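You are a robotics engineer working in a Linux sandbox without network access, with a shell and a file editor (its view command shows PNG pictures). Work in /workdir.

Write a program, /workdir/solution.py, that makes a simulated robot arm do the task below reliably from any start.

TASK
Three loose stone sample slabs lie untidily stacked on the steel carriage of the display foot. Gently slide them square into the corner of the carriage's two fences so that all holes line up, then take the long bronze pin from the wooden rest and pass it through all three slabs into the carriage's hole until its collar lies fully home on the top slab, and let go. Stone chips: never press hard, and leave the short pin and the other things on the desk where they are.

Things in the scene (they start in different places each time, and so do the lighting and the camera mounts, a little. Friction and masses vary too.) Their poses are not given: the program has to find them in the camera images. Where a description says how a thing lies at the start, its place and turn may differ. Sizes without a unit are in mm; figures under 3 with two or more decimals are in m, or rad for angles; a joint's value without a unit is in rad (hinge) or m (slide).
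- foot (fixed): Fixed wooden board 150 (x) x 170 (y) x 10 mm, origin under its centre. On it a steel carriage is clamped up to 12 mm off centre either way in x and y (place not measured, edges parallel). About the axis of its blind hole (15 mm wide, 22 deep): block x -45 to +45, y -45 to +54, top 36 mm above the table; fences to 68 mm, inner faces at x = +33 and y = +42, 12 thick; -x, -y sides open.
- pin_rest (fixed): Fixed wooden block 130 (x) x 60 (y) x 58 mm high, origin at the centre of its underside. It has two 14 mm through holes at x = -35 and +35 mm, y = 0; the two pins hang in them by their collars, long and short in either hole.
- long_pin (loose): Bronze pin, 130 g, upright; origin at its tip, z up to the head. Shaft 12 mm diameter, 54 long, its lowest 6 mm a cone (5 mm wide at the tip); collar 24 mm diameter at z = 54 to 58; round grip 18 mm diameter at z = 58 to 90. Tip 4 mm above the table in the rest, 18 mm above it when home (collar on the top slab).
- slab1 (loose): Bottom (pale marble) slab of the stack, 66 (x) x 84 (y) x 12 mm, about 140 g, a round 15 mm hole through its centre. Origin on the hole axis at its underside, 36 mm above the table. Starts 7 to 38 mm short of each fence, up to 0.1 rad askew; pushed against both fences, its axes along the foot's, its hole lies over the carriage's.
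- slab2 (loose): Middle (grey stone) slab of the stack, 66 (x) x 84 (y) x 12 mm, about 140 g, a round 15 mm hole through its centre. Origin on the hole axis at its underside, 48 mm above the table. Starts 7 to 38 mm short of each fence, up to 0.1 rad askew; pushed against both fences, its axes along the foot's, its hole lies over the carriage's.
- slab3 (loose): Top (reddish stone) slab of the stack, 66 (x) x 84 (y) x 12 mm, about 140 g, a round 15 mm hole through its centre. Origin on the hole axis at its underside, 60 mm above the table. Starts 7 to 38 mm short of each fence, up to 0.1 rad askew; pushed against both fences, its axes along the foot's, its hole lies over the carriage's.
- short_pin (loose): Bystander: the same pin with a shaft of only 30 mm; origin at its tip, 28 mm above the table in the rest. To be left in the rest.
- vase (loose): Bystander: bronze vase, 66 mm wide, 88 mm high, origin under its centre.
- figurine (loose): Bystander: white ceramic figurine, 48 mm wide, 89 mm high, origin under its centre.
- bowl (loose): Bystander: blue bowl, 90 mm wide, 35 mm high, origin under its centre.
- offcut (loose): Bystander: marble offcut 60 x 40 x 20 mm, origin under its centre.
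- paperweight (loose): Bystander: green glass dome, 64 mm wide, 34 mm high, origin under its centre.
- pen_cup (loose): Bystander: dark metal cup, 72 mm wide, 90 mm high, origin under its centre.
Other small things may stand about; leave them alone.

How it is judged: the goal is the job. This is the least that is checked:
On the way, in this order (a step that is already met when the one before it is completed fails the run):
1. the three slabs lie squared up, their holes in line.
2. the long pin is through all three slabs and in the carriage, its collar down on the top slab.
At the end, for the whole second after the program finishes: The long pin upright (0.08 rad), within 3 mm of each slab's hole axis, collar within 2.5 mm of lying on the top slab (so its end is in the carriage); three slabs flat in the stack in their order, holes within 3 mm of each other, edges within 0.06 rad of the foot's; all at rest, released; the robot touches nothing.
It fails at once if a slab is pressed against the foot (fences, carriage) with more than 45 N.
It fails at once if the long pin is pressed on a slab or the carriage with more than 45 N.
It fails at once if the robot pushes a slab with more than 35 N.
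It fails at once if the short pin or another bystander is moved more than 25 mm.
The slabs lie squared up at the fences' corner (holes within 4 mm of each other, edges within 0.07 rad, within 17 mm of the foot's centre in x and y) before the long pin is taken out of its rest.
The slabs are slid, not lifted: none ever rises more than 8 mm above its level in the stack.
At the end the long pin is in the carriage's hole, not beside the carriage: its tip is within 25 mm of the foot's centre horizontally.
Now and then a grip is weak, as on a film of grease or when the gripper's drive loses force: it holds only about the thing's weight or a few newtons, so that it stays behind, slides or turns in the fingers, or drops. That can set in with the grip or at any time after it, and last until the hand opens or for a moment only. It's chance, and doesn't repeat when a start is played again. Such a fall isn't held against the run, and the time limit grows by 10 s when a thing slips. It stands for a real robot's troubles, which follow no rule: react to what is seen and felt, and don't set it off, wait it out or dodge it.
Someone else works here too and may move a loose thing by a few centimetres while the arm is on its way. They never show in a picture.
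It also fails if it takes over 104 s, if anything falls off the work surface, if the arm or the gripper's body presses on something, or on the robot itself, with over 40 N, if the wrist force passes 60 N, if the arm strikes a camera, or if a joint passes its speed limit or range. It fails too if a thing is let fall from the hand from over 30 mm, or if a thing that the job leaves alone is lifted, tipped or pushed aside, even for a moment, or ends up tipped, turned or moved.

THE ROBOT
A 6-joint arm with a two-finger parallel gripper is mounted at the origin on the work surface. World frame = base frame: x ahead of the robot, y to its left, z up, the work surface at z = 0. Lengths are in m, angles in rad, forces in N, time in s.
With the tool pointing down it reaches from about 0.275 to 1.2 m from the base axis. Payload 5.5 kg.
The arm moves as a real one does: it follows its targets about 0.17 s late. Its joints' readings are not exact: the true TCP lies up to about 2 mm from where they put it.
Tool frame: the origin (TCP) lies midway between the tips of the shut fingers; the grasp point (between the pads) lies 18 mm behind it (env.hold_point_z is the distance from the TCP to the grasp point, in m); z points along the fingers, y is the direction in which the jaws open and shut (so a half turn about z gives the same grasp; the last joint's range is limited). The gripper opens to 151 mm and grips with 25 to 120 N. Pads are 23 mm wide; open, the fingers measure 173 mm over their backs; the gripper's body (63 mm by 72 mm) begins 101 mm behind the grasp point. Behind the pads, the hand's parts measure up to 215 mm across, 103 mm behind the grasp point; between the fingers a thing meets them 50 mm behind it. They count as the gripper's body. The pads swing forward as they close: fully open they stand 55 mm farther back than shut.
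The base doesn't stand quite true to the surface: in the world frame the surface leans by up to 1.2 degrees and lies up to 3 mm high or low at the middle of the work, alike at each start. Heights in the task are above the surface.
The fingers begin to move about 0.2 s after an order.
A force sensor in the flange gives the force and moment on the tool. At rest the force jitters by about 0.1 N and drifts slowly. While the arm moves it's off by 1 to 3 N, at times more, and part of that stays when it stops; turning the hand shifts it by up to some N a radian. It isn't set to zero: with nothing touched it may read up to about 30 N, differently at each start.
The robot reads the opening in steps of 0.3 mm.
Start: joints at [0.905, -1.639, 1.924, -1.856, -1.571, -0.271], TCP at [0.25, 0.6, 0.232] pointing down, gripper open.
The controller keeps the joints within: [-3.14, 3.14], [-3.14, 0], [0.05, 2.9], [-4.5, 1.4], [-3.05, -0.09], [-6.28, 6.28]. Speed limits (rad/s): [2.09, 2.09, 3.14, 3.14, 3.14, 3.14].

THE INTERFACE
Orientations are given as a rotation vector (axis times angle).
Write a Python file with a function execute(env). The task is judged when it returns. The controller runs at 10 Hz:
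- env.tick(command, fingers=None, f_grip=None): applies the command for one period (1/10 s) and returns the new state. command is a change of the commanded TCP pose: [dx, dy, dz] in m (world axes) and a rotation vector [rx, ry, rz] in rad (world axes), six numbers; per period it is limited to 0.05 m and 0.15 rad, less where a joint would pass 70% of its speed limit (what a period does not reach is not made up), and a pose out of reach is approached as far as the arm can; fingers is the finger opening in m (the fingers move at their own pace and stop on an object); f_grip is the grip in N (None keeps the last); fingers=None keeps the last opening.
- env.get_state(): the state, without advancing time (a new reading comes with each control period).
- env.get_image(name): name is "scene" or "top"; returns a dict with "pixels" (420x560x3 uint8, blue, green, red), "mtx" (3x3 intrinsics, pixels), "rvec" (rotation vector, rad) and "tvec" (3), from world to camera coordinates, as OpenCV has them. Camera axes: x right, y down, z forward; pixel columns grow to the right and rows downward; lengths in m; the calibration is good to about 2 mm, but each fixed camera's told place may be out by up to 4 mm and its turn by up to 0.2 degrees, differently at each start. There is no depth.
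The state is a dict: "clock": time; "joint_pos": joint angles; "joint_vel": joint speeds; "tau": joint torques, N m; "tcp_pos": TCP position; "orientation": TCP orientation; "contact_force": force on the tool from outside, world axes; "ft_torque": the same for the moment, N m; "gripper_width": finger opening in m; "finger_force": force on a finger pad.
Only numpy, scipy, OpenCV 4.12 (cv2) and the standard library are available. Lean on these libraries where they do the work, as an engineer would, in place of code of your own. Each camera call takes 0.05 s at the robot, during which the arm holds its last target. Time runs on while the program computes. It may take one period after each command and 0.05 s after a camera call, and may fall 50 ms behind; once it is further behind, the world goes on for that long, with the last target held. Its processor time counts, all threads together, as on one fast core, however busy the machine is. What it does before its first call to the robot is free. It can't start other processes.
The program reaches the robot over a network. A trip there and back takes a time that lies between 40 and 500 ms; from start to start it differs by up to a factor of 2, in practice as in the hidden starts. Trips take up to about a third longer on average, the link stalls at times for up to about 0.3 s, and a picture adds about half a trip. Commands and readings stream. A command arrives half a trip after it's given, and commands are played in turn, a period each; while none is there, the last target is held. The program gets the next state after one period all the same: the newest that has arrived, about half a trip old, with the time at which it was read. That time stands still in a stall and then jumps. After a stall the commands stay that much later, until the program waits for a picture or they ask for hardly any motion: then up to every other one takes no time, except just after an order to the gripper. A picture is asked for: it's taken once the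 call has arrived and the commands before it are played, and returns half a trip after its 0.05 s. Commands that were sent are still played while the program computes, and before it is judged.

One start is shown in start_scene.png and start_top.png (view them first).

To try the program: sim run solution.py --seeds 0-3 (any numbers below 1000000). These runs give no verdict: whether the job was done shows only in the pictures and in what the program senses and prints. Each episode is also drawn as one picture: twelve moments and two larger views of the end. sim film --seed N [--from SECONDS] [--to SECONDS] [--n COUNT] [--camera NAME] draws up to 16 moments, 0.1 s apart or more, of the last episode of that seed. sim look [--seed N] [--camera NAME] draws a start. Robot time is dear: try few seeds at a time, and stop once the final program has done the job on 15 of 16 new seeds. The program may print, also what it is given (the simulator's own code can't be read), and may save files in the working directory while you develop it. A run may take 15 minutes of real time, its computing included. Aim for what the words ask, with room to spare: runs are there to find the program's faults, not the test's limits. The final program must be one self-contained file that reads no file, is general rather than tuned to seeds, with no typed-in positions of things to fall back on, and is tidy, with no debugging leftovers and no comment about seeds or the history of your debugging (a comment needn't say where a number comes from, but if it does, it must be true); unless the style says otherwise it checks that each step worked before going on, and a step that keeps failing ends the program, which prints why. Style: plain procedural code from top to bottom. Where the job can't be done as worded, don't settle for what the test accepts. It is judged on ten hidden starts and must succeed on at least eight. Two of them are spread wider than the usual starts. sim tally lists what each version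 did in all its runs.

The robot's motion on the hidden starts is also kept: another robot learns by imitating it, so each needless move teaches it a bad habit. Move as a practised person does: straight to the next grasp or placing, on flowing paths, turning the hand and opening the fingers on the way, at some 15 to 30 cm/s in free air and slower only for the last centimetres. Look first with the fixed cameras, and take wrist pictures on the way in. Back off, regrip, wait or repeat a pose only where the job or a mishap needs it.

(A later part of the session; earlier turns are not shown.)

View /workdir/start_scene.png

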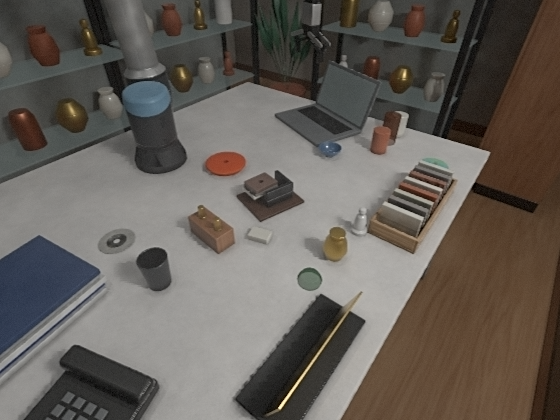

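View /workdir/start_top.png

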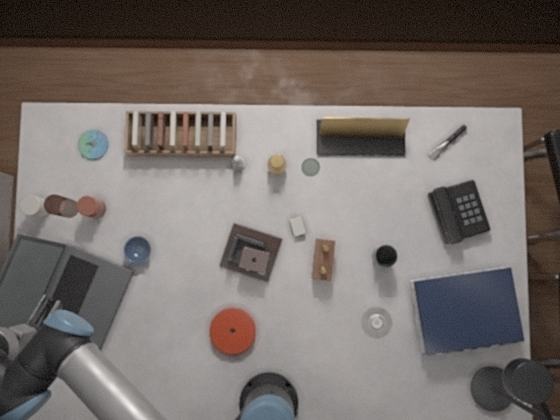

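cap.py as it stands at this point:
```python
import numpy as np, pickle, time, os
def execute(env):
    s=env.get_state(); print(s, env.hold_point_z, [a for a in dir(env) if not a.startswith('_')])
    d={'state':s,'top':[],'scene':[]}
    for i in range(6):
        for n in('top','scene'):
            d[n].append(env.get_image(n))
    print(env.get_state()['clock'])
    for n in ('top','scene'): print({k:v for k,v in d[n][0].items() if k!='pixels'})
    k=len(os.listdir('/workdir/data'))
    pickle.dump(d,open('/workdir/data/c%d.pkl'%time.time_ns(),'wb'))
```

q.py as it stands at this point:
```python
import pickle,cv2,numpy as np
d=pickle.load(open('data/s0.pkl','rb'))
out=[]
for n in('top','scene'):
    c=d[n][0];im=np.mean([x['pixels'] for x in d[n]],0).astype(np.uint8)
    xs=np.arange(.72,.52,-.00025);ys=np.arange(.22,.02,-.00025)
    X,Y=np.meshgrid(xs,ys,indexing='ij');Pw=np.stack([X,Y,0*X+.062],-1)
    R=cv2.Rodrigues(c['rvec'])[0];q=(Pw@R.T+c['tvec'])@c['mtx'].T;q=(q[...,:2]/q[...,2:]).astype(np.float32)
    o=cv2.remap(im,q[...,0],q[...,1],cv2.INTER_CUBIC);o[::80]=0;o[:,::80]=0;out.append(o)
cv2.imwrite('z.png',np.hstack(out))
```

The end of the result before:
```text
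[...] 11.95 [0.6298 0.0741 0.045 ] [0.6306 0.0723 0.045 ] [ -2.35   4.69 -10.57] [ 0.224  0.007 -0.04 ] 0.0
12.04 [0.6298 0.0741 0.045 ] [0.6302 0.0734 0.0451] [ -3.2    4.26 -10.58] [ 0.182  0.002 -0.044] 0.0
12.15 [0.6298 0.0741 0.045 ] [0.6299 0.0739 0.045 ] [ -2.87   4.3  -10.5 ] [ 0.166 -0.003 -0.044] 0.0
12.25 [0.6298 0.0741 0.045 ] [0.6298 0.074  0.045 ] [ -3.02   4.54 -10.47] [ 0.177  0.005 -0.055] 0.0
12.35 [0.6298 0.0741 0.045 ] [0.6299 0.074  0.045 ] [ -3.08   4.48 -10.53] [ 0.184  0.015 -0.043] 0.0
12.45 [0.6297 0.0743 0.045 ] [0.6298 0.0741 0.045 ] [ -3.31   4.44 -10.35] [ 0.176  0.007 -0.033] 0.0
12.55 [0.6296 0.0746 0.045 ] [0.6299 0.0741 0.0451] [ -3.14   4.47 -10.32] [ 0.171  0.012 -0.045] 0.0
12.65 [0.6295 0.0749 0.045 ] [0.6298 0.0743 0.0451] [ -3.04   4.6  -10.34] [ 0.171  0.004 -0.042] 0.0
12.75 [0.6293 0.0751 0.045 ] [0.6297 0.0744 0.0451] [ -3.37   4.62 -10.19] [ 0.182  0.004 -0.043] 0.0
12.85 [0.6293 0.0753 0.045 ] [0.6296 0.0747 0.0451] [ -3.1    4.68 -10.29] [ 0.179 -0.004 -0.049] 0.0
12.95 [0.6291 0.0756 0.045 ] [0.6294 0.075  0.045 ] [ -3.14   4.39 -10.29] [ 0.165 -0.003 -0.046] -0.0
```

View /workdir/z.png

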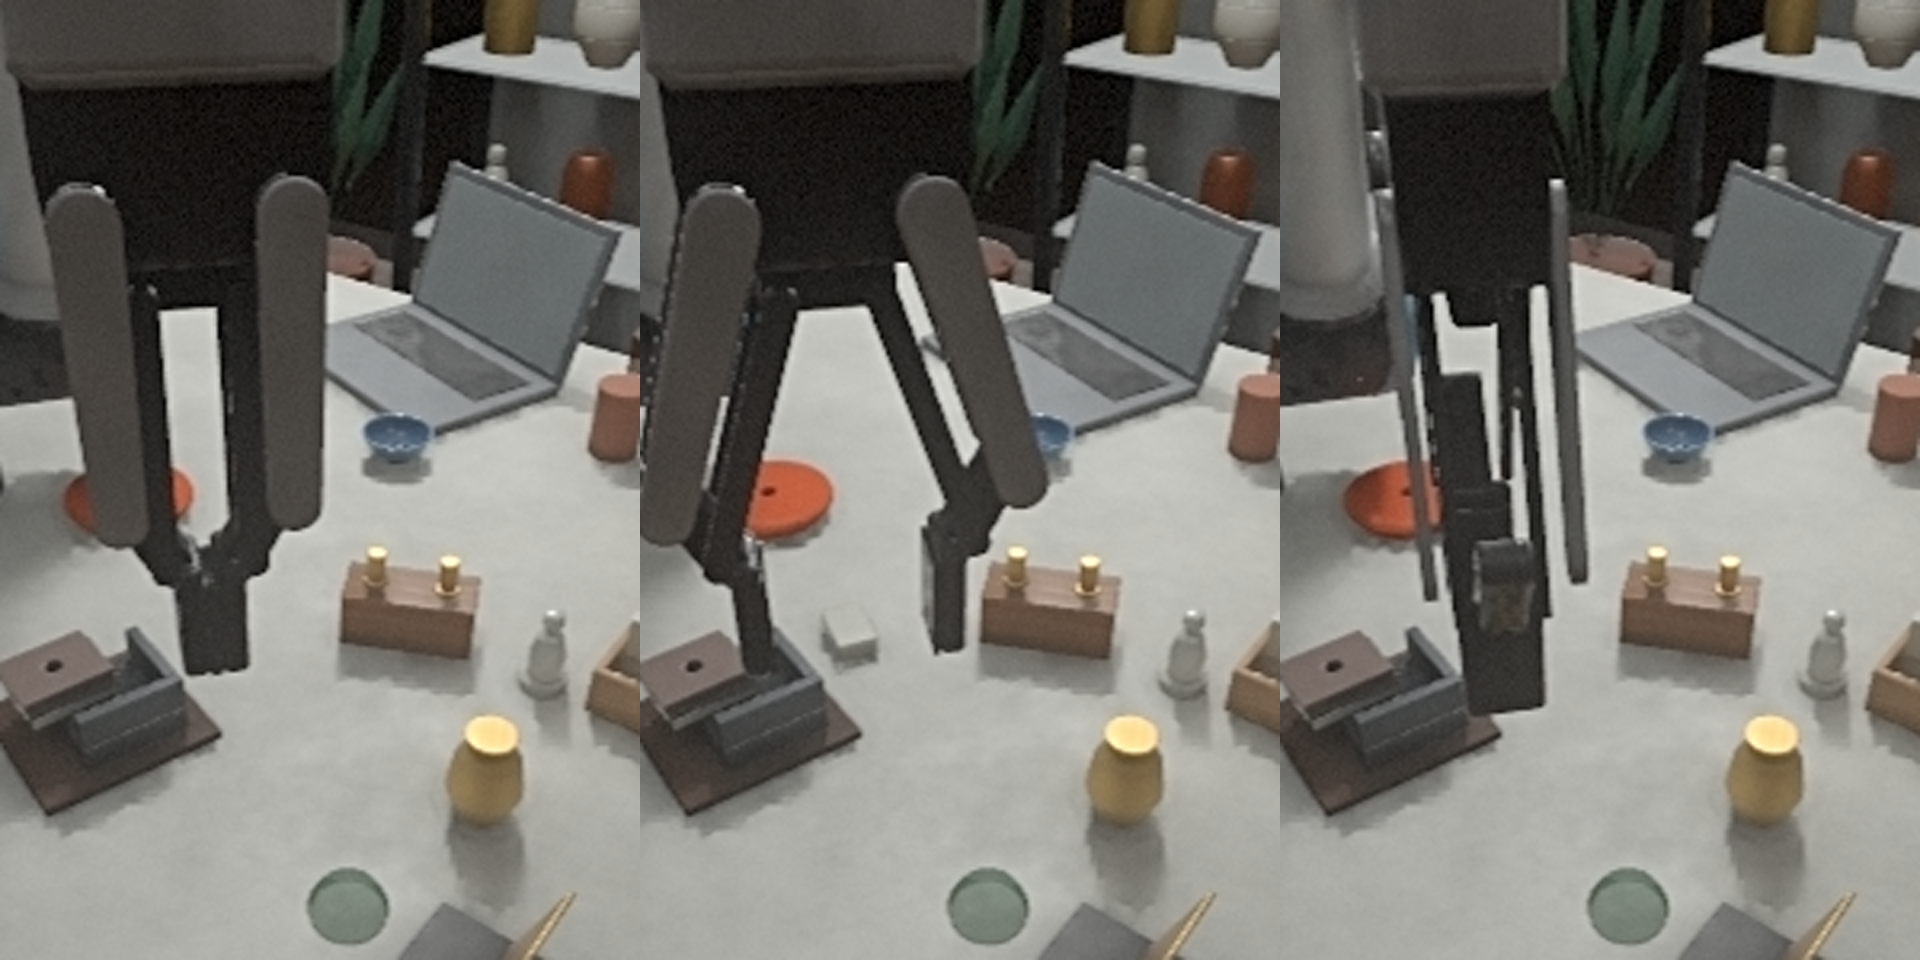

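```bash
cd /workdir; mkdir -p looks; for s in $(seq 6 45); do p=$(sim look --seed $s --camera top | awk '{print $2}'); mv $p looks/t$s.png; done; python3 -c "
import cv2,numpy as np
I=[cv2.imread(f'looks/t{s}.png') for s in range(6,46)];print(I[0].shape)
I=[cv2.resize(i[135:325,155:415],None,fx=1.4,fy=1.4) for i in I]
cv2.imwrite('z.png',np.vstack([np.hstack(I[k:k+5]) for k in range(0,40,5)]))"
```

View /workdir/z.png

```text
(420, 560, 3)
```

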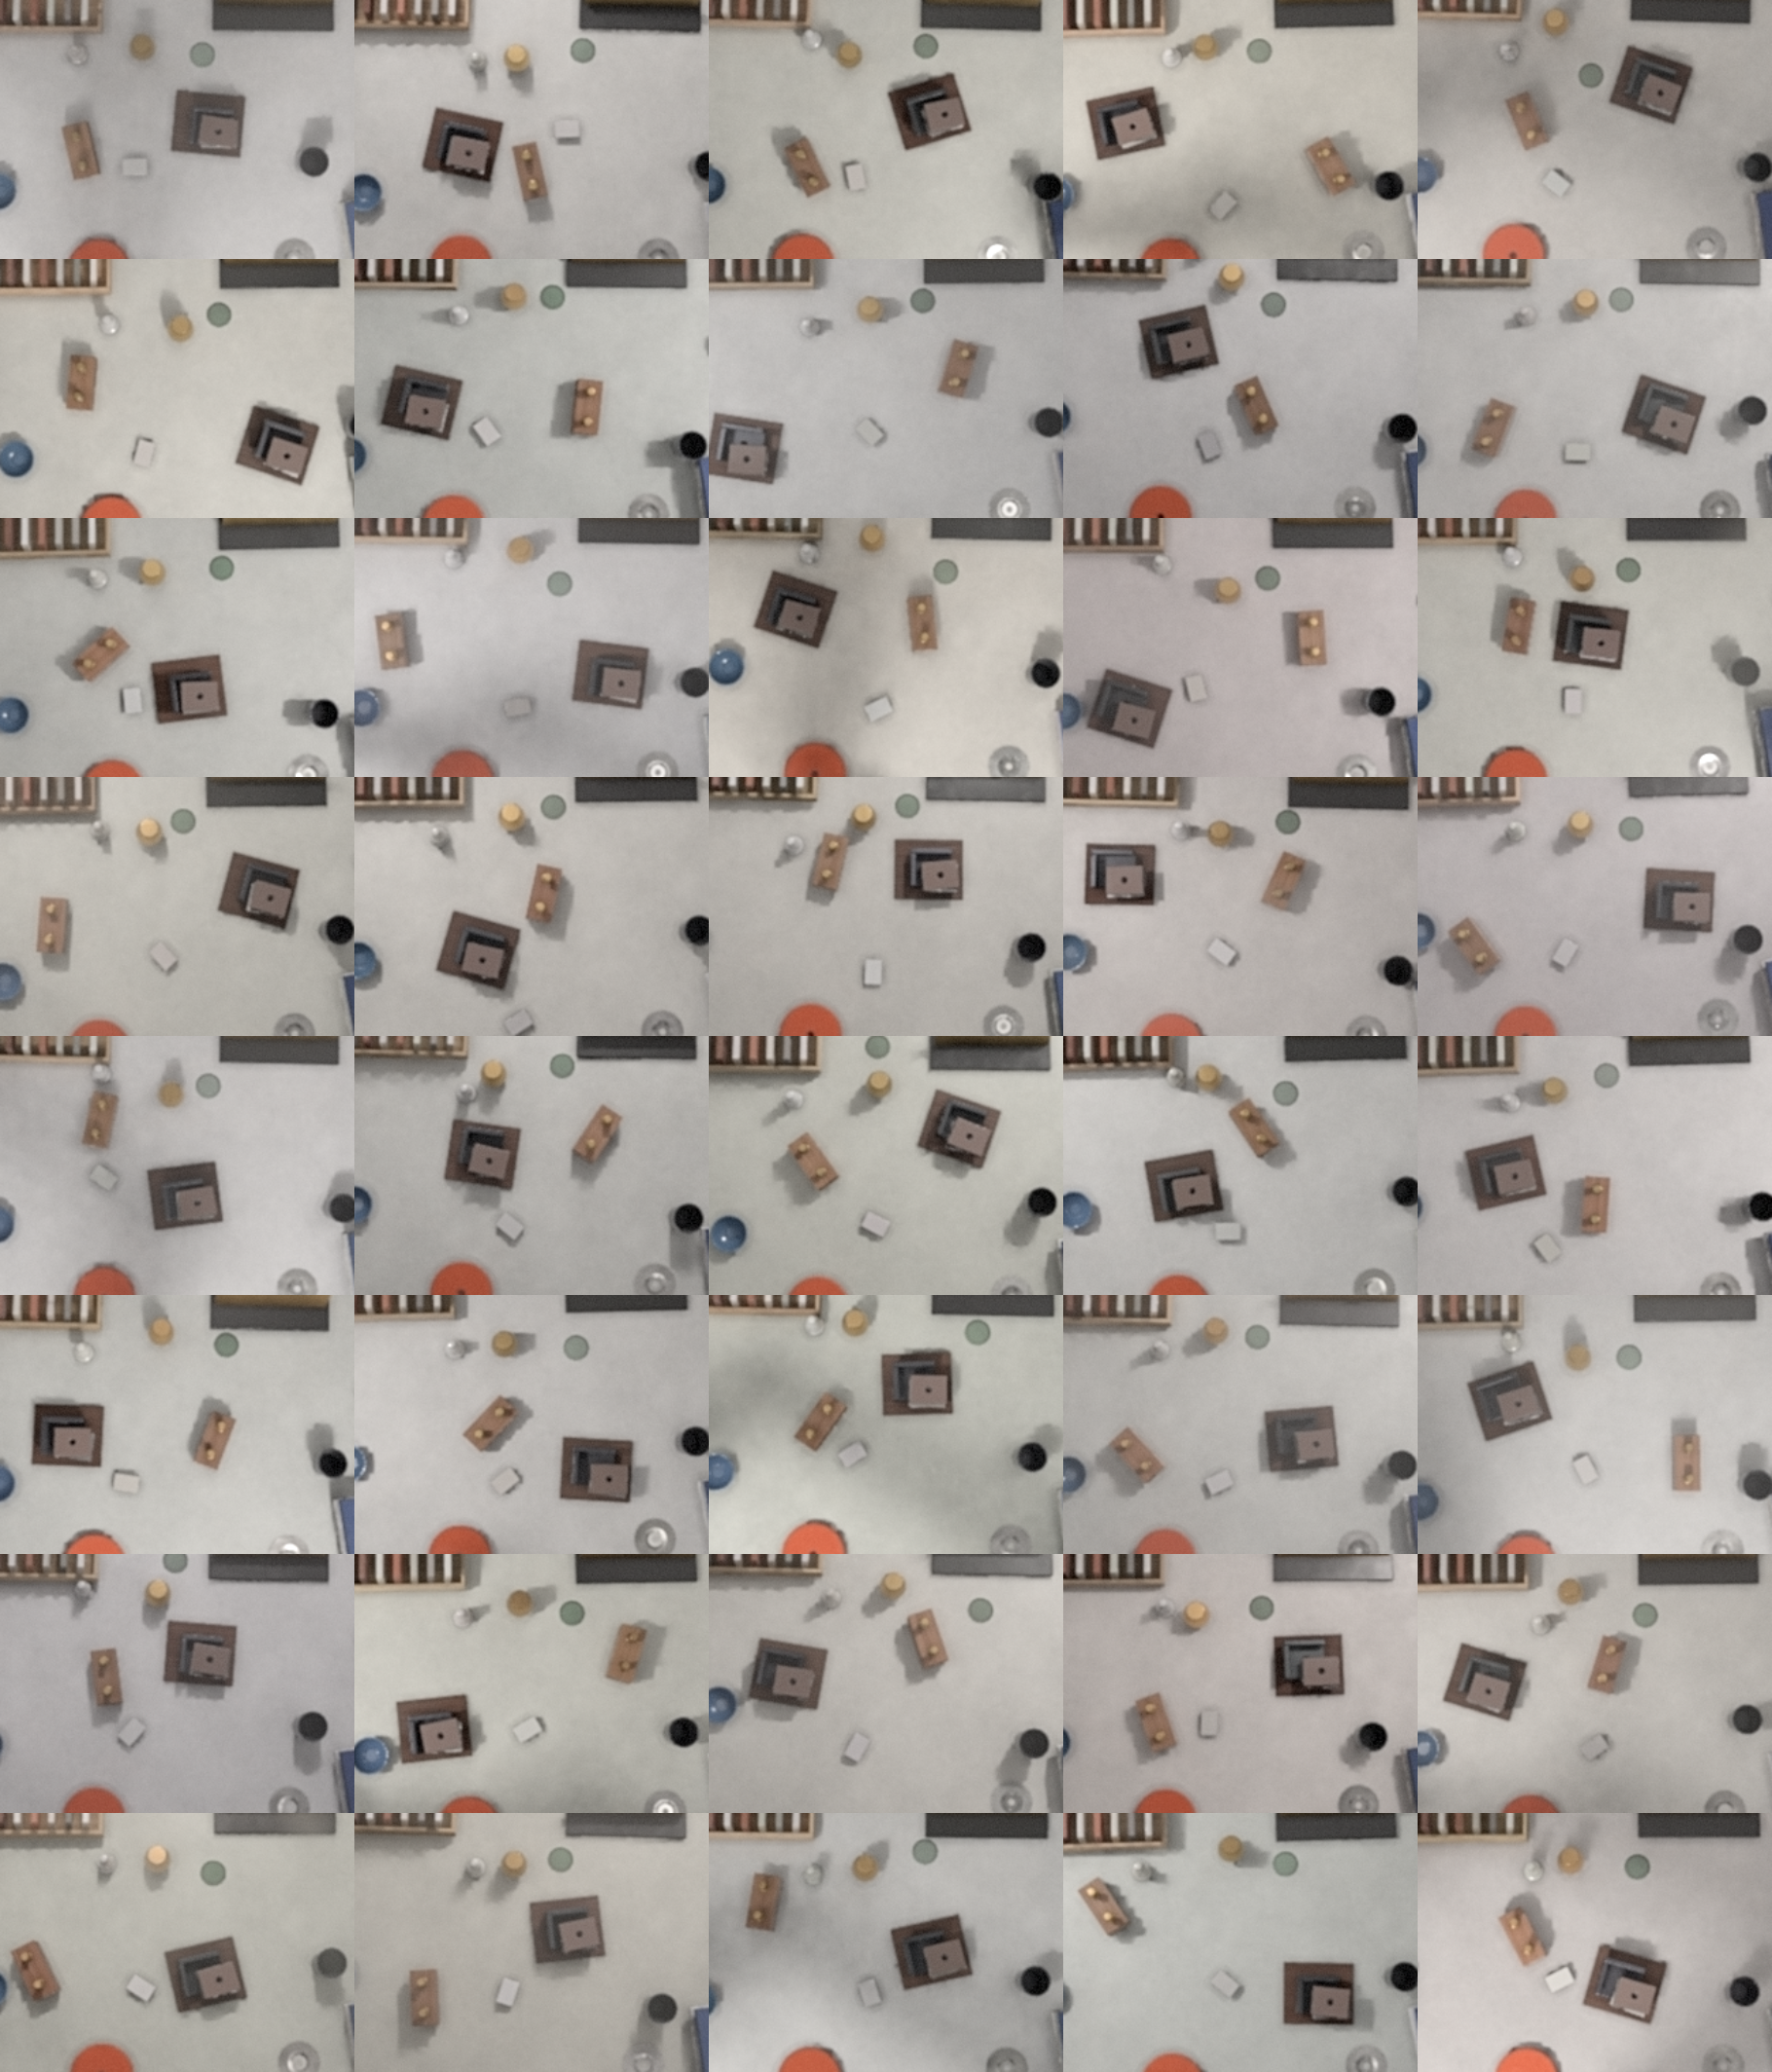

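```bash
cd /workdir; cat > cap.py <<'E'
import pickle, time
def execute(env):
    d={n:[env.get_image(n)] for n in('top','scene')}
    k=time.time_ns(); print(k)
    pickle.dump(d,open('/workdir/data/c%d.pkl'%k,'wb'))
E
sim run cap.py --seeds 6-23 > o.txt; python3 - <<'E'
import re,os
for s,k in re.findall(r'seed (\d+): ran.*?printed:\s+(\d+)',open('o.txt').read(),re.S): os.rename(f'data/c{k}.pkl',f'data/s{s}.pkl')
E
cat > vis.py <<'E'
import cv2
import numpy as np
from scipy.optimize import approx_fprime, least_squares
from scipy.spatial.transform import Rotation

# Calibration of the desk in the robot's base frame, measured by touch.
DESK_TURN = Rotation.from_rotvec([0.0081, 0.0036, 0.0])
DESK_ORIGIN = np.array([0.0, 0.0, 3.4])

SLAB_HALF = np.array([33.0, 42.0])
STACK_TOP = 72.0
REST_TOP = 58.0
SUPERSAMPLE = 3


def turn2(angle):
    return np.array([[np.cos(angle), -np.sin(angle)], [np.sin(angle), np.cos(angle)]])


def make_view(shot):
    turn = Rotation.from_rotvec(np.ravel(shot["rvec"]))
    rot = (turn * DESK_TURN).as_matrix()
    shift = turn.apply(DESK_ORIGIN) + 1000 * np.ravel(shot["tvec"])
    return {"pixels": shot["pixels"].astype(np.float32), "eye": -rot.T @ shift,
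            "matrix": shot["mtx"] @ np.c_[rot, shift]}


def project(view, points):
    image = points @ view["matrix"][:, :3].T + view["matrix"][:, 3]
    return image[..., :2] / image[..., 2:]


def plan_view(view, low, high, height, step):
    """The picture resampled on a level plane; rows run along x and columns along y."""
    grid = np.mgrid[low[0]:high[0]:step, low[1]:high[1]:step]
    where = project(view, np.dstack([*grid, np.full_like(grid[0], height)])).astype(np.float32)
    return cv2.remap(view["pixels"], where, None, cv2.INTER_LINEAR, borderMode=cv2.BORDER_REPLICATE)


def box(centre, yaw, x0, x1, y0, y1, z0, z1):
    outline = np.array([[x0, y0], [x1, y0], [x1, y1], [x0, y1]]) @ turn2(yaw).T + centre
    return outline, z0, z1


def disc(centre, radius, z0, z1):
    angles = np.linspace(0, 2 * np.pi, 12, endpoint=False)
    return centre + radius * np.c_[np.cos(angles), np.sin(angles)], z0, z1


def foot_solids(pose, eye):
    """pose: hole axis x, y, yaw; board centre off that axis; x, y, yaw of each slab off its home."""
    hole, yaw = pose[:2], pose[2]
    stack = []
    for level, (x, y, skew) in zip((36, 48, 60), pose[5:].reshape(3, 3)):
        centre = hole + turn2(yaw) @ [x, y]
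        stack.append(box(centre, yaw + skew, -33, 33, -42, 42, level, level + 12))
    stack.append(disc(centre, 7.5, STACK_TOP, STACK_TOP))
    fences = [box(hole, yaw, 33, 45, -45, 54, 36, 68), box(hole, yaw, -45, 33, 42, 54, 36, 68)]
    in_front = (eye[:2] - hole) @ turn2(yaw) > SLAB_HALF
    base = [box(hole + turn2(yaw) @ pose[3:5], yaw, -75, 75, -85, 85, 0, 10),
            box(hole, yaw, -45, 45, -45, 54, 10, 36)]
    return (base + [f for f, front in zip(fences, in_front) if not front] + stack
            + [f for f, front in zip(fences[::-1], in_front[::-1]) if front])


def rest_holes(pose):
    return pose[:2] + np.outer([-35, 35], turn2(pose[2])[:, 0])


def rest_solids(pose, eye):
    solids = [box(pose[:2], pose[2], -65, 65, -30, 30, 0, REST_TOP)]
    for hole in sorted(rest_holes(pose), key=lambda h: -np.linalg.norm(h - eye[:2])):
        solids += [disc(hole, 12, REST_TOP, 62), disc(hole, 9, 62, 94)]
    return solids


def draw_faces(view, solids, window):
    """Supersampled image of face numbers for upright prisms listed from back to front."""
    left, top, width, height = window
    labels = np.zeros((height * SUPERSAMPLE, width * SUPERSAMPLE), np.uint8)
    for number, (outline, z0, z1) in enumerate(solids):
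        count = len(outline)
        corners = np.c_[np.tile(outline, (2, 1)), np.repeat([z0, z1], count)]
        pixels = (project(view, corners) - [left, top] + 0.5) * SUPERSAMPLE - 0.5
        pixels = np.round(16 * pixels).astype(np.int32)
        label = 1 + 5 * number
        if count > 4:
            cv2.fillConvexPoly(labels, cv2.convexHull(pixels), label + 1, shift=4)
        else:
            for a, b in zip(range(4), (1, 2, 3, 0)):
                along, sight = outline[b] - outline[a], view["eye"][:2] - outline[a]
                if along[1] * sight[0] > along[0] * sight[1]:
                    cv2.fillConvexPoly(labels, pixels[[a, b, b + 4, a + 4]], label + 1 + a, shift=4)
        cv2.fillConvexPoly(labels, pixels[count:], label, shift=4)
    return labels


def crop(view, solids, border=6):
    corners = np.vstack([np.c_[o, np.full(len(o), z)] for o, *levels in solids for z in levels])
    left, top, width, height = cv2.boundingRect(project(view, corners).astype(np.float32))
    window = left - border, top - border, width + 2 * border, height + 2 * border
    patch = cv2.getRectSubPix(view["pixels"].astype(np.uint8), window[2:],
                              (left + (width - 1) / 2, top + (height - 1) / 2)).astype(np.float32)
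    fine = cv2.resize(patch, None, fx=SUPERSAMPLE, fy=SUPERSAMPLE).reshape(-1, 3).T.astype(float, order="C")
    weight = 1 / (cv2.blur(patch.mean(2), (5, 5)) + 30)
    return {"view": view, "window": window, "patch": patch, "fine": fine, "weight": weight[..., None]}


MIX = np.array([[1, 1, 1], [0, -4, 4], [-3, 3, 0]], np.float32) / 3


def misfit(part, solids):
    """Difference between a picture and the model, each face painted in its mean colour there."""
    labels = draw_faces(part["view"], solids, part["window"])
    flat = labels.ravel().astype(np.intp)
    colours = np.stack([np.bincount(flat, c) for c in part["fine"]], 1) / (np.bincount(flat) + 1e-6)[:, None]
    model = cv2.resize(colours.astype(np.float32).take(flat, 0).reshape(*labels.shape, 3), part["window"][2:], interpolation=cv2.INTER_AREA)
    error = cv2.transform(cv2.GaussianBlur(model, (0, 0), 0.7) - part["patch"], MIX)
    error = (error - 0.8 * cv2.GaussianBlur(error, (0, 0), 2.5)) * part["weight"]
    return (error / (1 + (error / 0.08) ** 2) ** 0.25).ravel()


def refine(residual, start, steps, rounds=6):
    scaled = lambda u: residual(start + u * steps)
    zero = np.zeros(len(start))
    return start + steps * least_squares(scaled, zero, lambda u: approx_fprime(u, scaled, 1.0), method="lm", x_scale=1.0,
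                                         max_nfev=rounds, ftol=2e-3).x


def colour_features(pixels, desk):
    return cv2.transform(np.log((pixels + 10) / (desk + 10)).astype(np.float32), MIX * np.float32([[1], [2], [2]]))


def search(view, solids_at, colours, yaws, height):
    """Coarse place and turn of a thing anywhere in the arm's reach, by matching a painted plan."""
    low, high, step = np.array([150.0, -650.0]), np.array([950.0, 650.0]), 5.0
    plan = plan_view(view, low, high, height, step)
    plan = colour_features(plan, np.median(plan.reshape(-1, 3), 0))
    half = int(max(np.linalg.norm(o, axis=1).max() for o, _, _ in solids_at(0.0)) / step) + 2
    best = (-1.0, None)
    for yaw in yaws:
        template = np.full((2 * half + 1, 2 * half + 1, 3), 160, np.uint8)
        for (outline, _, _), colour in zip(solids_at(yaw), colours):
            cv2.fillConvexPoly(template, np.int32(16 * (outline[:, ::-1] / step + half)), colour, shift=4)
        template = cv2.GaussianBlur(colour_features(np.float32(template), 160.0), (0, 0), 0.8)
        _, score, _, place = cv2.minMaxLoc(cv2.matchTemplate(plan, template, cv2.TM_CCOEFF_NORMED))
        if score > best[0]:
            best = score, np.r_[low + step * (np.array(place[::-1]) + half), yaw]
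    return best


BOARD, STEEL, STONE, HOLE, WOOD, BRONZE = (50, 52, 68), (55, 55, 55), (100, 104, 124), (40, 40, 45), (80, 102, 140), (90, 135, 165)
E
cat > t1.py <<'E'
from vis import *
import pickle,time
cv2.setNumThreads(1)
c0=pickle.load(open('data/s0.pkl','rb'))['top'][0]
for s in range(46):
    c=pickle.load(open(f'data/s{s}.pkl','rb'))['top'][0] if s<24 else dict(c0,pixels=cv2.imread(f'looks/t{s}.png'))
    v=make_view(c);t=time.time()
    f=search(v,lambda a:foot_solids(np.r_[0,0,a,0,0,[-22,-22,0]*3],np.zeros(3)),[BOARD]+[STEEL]*3+[STONE]*3+[HOLE],np.arange(-np.pi,np.pi,np.pi/16),30)
    r=search(v,lambda a:rest_solids(np.r_[0,0,a],np.zeros(3)),[WOOD]+[BRONZE]*4,np.arange(-np.pi/2,np.pi/2,np.pi/16),58)
    print(s,round(f[0],2),f[1].round(2),round(r[0],2),r[1].round(2),round(time.time()-t,2))
E
python3 t1.py
```

```text
0 0.9 [ 4.6e+02 -1.6e+02 -3.9e-01] 0.87 [6.10e+02 1.15e+02 3.90e-01] 0.25
1 0.83 [6.05e+02 1.20e+02 3.90e-01] 0.89 [ 5.8e+02 -6.5e+01  3.9e-01] 0.23
2 0.87 [ 520. -210.    0.] 0.81 [585.   285.     0.59] 0.23
3 0.84 [ 5.80e+02 -1.15e+02  2.00e-01] 0.81 [4.9e+02 1.8e+02 2.0e-01] 0.22
4 0.86 [ 5.0e+02 -1.1e+02  2.0e-01] 0.89 [ 5.4e+02  1.9e+02 -3.9e-01] 0.23
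5 0.85 [ 5.45e+02  7.00e+01 -2.00e-01] 0.87 [ 6.00e+02 -1.85e+02 -2.00e-01] 0.23
6 0.88 [ 580. -145.    0.] 0.88 [5.10e+02 1.55e+02 2.00e-01] 0.23
7 0.84 [ 5.15e+02  1.25e+02 -2.00e-01] 0.83 [ 4.55e+02 -4.50e+01  2.00e-01] 0.23
8 0.86 [ 6.05e+02 -1.75e+02  3.90e-01] 0.86 [460.   115.     0.59] 0.23
9 0.85 [5.85e+02 2.20e+02 2.00e-01] 0.89 [ 465.   -270.      0.59] 0.23
10 0.89 [ 6.50e+02 -2.05e+02 -3.90e-01] 0.87 [5.55e+02 9.50e+01 3.90e-01] 0.23
11 0.84 [ 4.20e+02 -2.85e+02 -3.90e-01] 0.89 [570. 190.   0.] 0.23
12 0.88 [ 5.25e+02  2.05e+02 -2.00e-01] 0.83 [ 5.15e+02 -1.90e+02 -2.00e-01] 0.22
13 0.83 [ 4.1e+02  2.9e+02 -2.0e-01] 0.87 [ 5.95e+02 -2.25e+02 -3.90e-01] 0.22
14 0.83 [6.45e+02 9.00e+01 2.00e-01] 0.84 [ 4.95e+02 -1.00e+02  3.90e-01] 0.22
15 0.86 [ 4.85e+02 -2.10e+02 -3.90e-01] 0.87 [ 4.45e+02  2.00e+02 -3.90e-01] 0.23
16 0.85 [ 4.65e+02 -7.00e+01  2.00e-01] 0.91 [550.   140.    -0.79] 0.22
17 0.87 [ 4.8e+02 -2.3e+02 -2.0e-01] 0.78 [5.50e+02 2.95e+02 2.00e-01] 0.22
18 0.86 [ 6.25e+02  1.80e+02 -3.90e-01] 0.9 [ 5.95e+02 -1.25e+02  2.00e-01] 0.22
19 0.86 [ 4.20e+02  2.05e+02 -3.90e-01] 0.79 [ 585. -230.    0.] 0.22
20 0.84 [ 5.75e+02 -6.50e+01 -2.00e-01] 0.87 [ 5.95e+02  1.10e+02 -2.00e-01] 0.22
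21 0.85 [ 6.05e+02 -2.70e+02 -2.00e-01] 0.85 [530. 225.   0.] 0.22
22 0.85 [ 4.5e+02  8.5e+01 -3.9e-01] 0.84 [ 5.8e+02 -7.5e+01 -2.0e-01] 0.22
23 0.82 [ 635. -165.    0.] 0.84 [ 6.4e+02  8.0e+01 -2.0e-01] 0.22
24 0.8 [640. 225.   0.] 0.84 [ 6.15e+02 -1.65e+02 -3.90e-01] 0.22
25 0.83 [ 570. -265.    0.] 0.84 [465.   220.     0.59] 0.22
26 0.86 [ 4.85e+02 -8.00e+01  2.00e-01] 0.91 [ 6.65e+02  1.20e+02 -2.00e-01] 0.22
27 0.82 [ 5.9e+02  5.5e+01 -2.0e-01] 0.84 [ 6.3e+02 -2.2e+02 -5.9e-01] 0.22
28 0.79 [ 6.45e+02 -2.40e+02 -3.90e-01] 0.86 [565.   110.     0.59] 0.23
29 0.84 [5.1e+02 7.0e+01 2.0e-01] 0.88 [ 6.45e+02 -9.50e+01  5.90e-01] 0.23
30 0.91 [5.45e+02 1.50e+02 2.00e-01] 0.85 [465. -60.   0.] 0.23
31 0.86 [535. 200.   0.] 0.85 [ 5.2e+02 -1.5e+02 -3.9e-01] 0.23
32 0.87 [ 450. -220.    0.] 0.85 [560.    30.    -0.79] 0.22
33 0.9 [ 660. -140.    0.] 0.93 [565.    90.    -0.59] 0.22
34 0.83 [ 5.25e+02 -2.05e+02  2.00e-01] 0.87 [485.   180.     0.79] 0.22
35 0.87 [6.15e+02 1.45e+02 3.90e-01] 0.9 [ 465. -275.    0.] 0.22
36 0.84 [ 630. -120.    0.] 0.85 [5.70e+02 1.05e+02 2.00e-01] 0.22
37 0.77 [450. 165.   0.] 0.88 [ 6.25e+02 -2.90e+02 -3.90e-01] 0.22
38 0.85 [ 5.85e+02  1.75e+02 -2.00e-01] 0.8 [ 6.6e+02 -1.6e+02  3.9e-01] 0.23
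39 0.79 [ 605. -225.    0.] 0.87 [4.65e+02 1.35e+02 3.90e-01] 0.23
40 0.86 [ 5.65e+02  1.95e+02 -3.90e-01] 0.84 [ 6.0e+02 -9.5e+01 -3.9e-01] 0.23
41 0.88 [ 4.8e+02 -1.3e+02  2.0e-01] 0.81 [4.9e+02 2.7e+02 3.9e-01] 0.22
42 0.85 [ 5.9e+02 -1.5e+02  2.0e-01] 0.86 [430. 190.   0.] 0.23
43 0.9 [ 5.35e+02 -1.70e+02  2.00e-01] 0.89 [ 6.55e+02  2.25e+02 -2.00e-01] 0.23
44 0.86 [ 435. -250.    0.] 0.78 [6.45e+02 2.55e+02 5.90e-01] 0.22
45 0.86 [ 4.60e+02 -1.35e+02 -3.90e-01] 0.86 [575.   105.     0.59] 0.22
```

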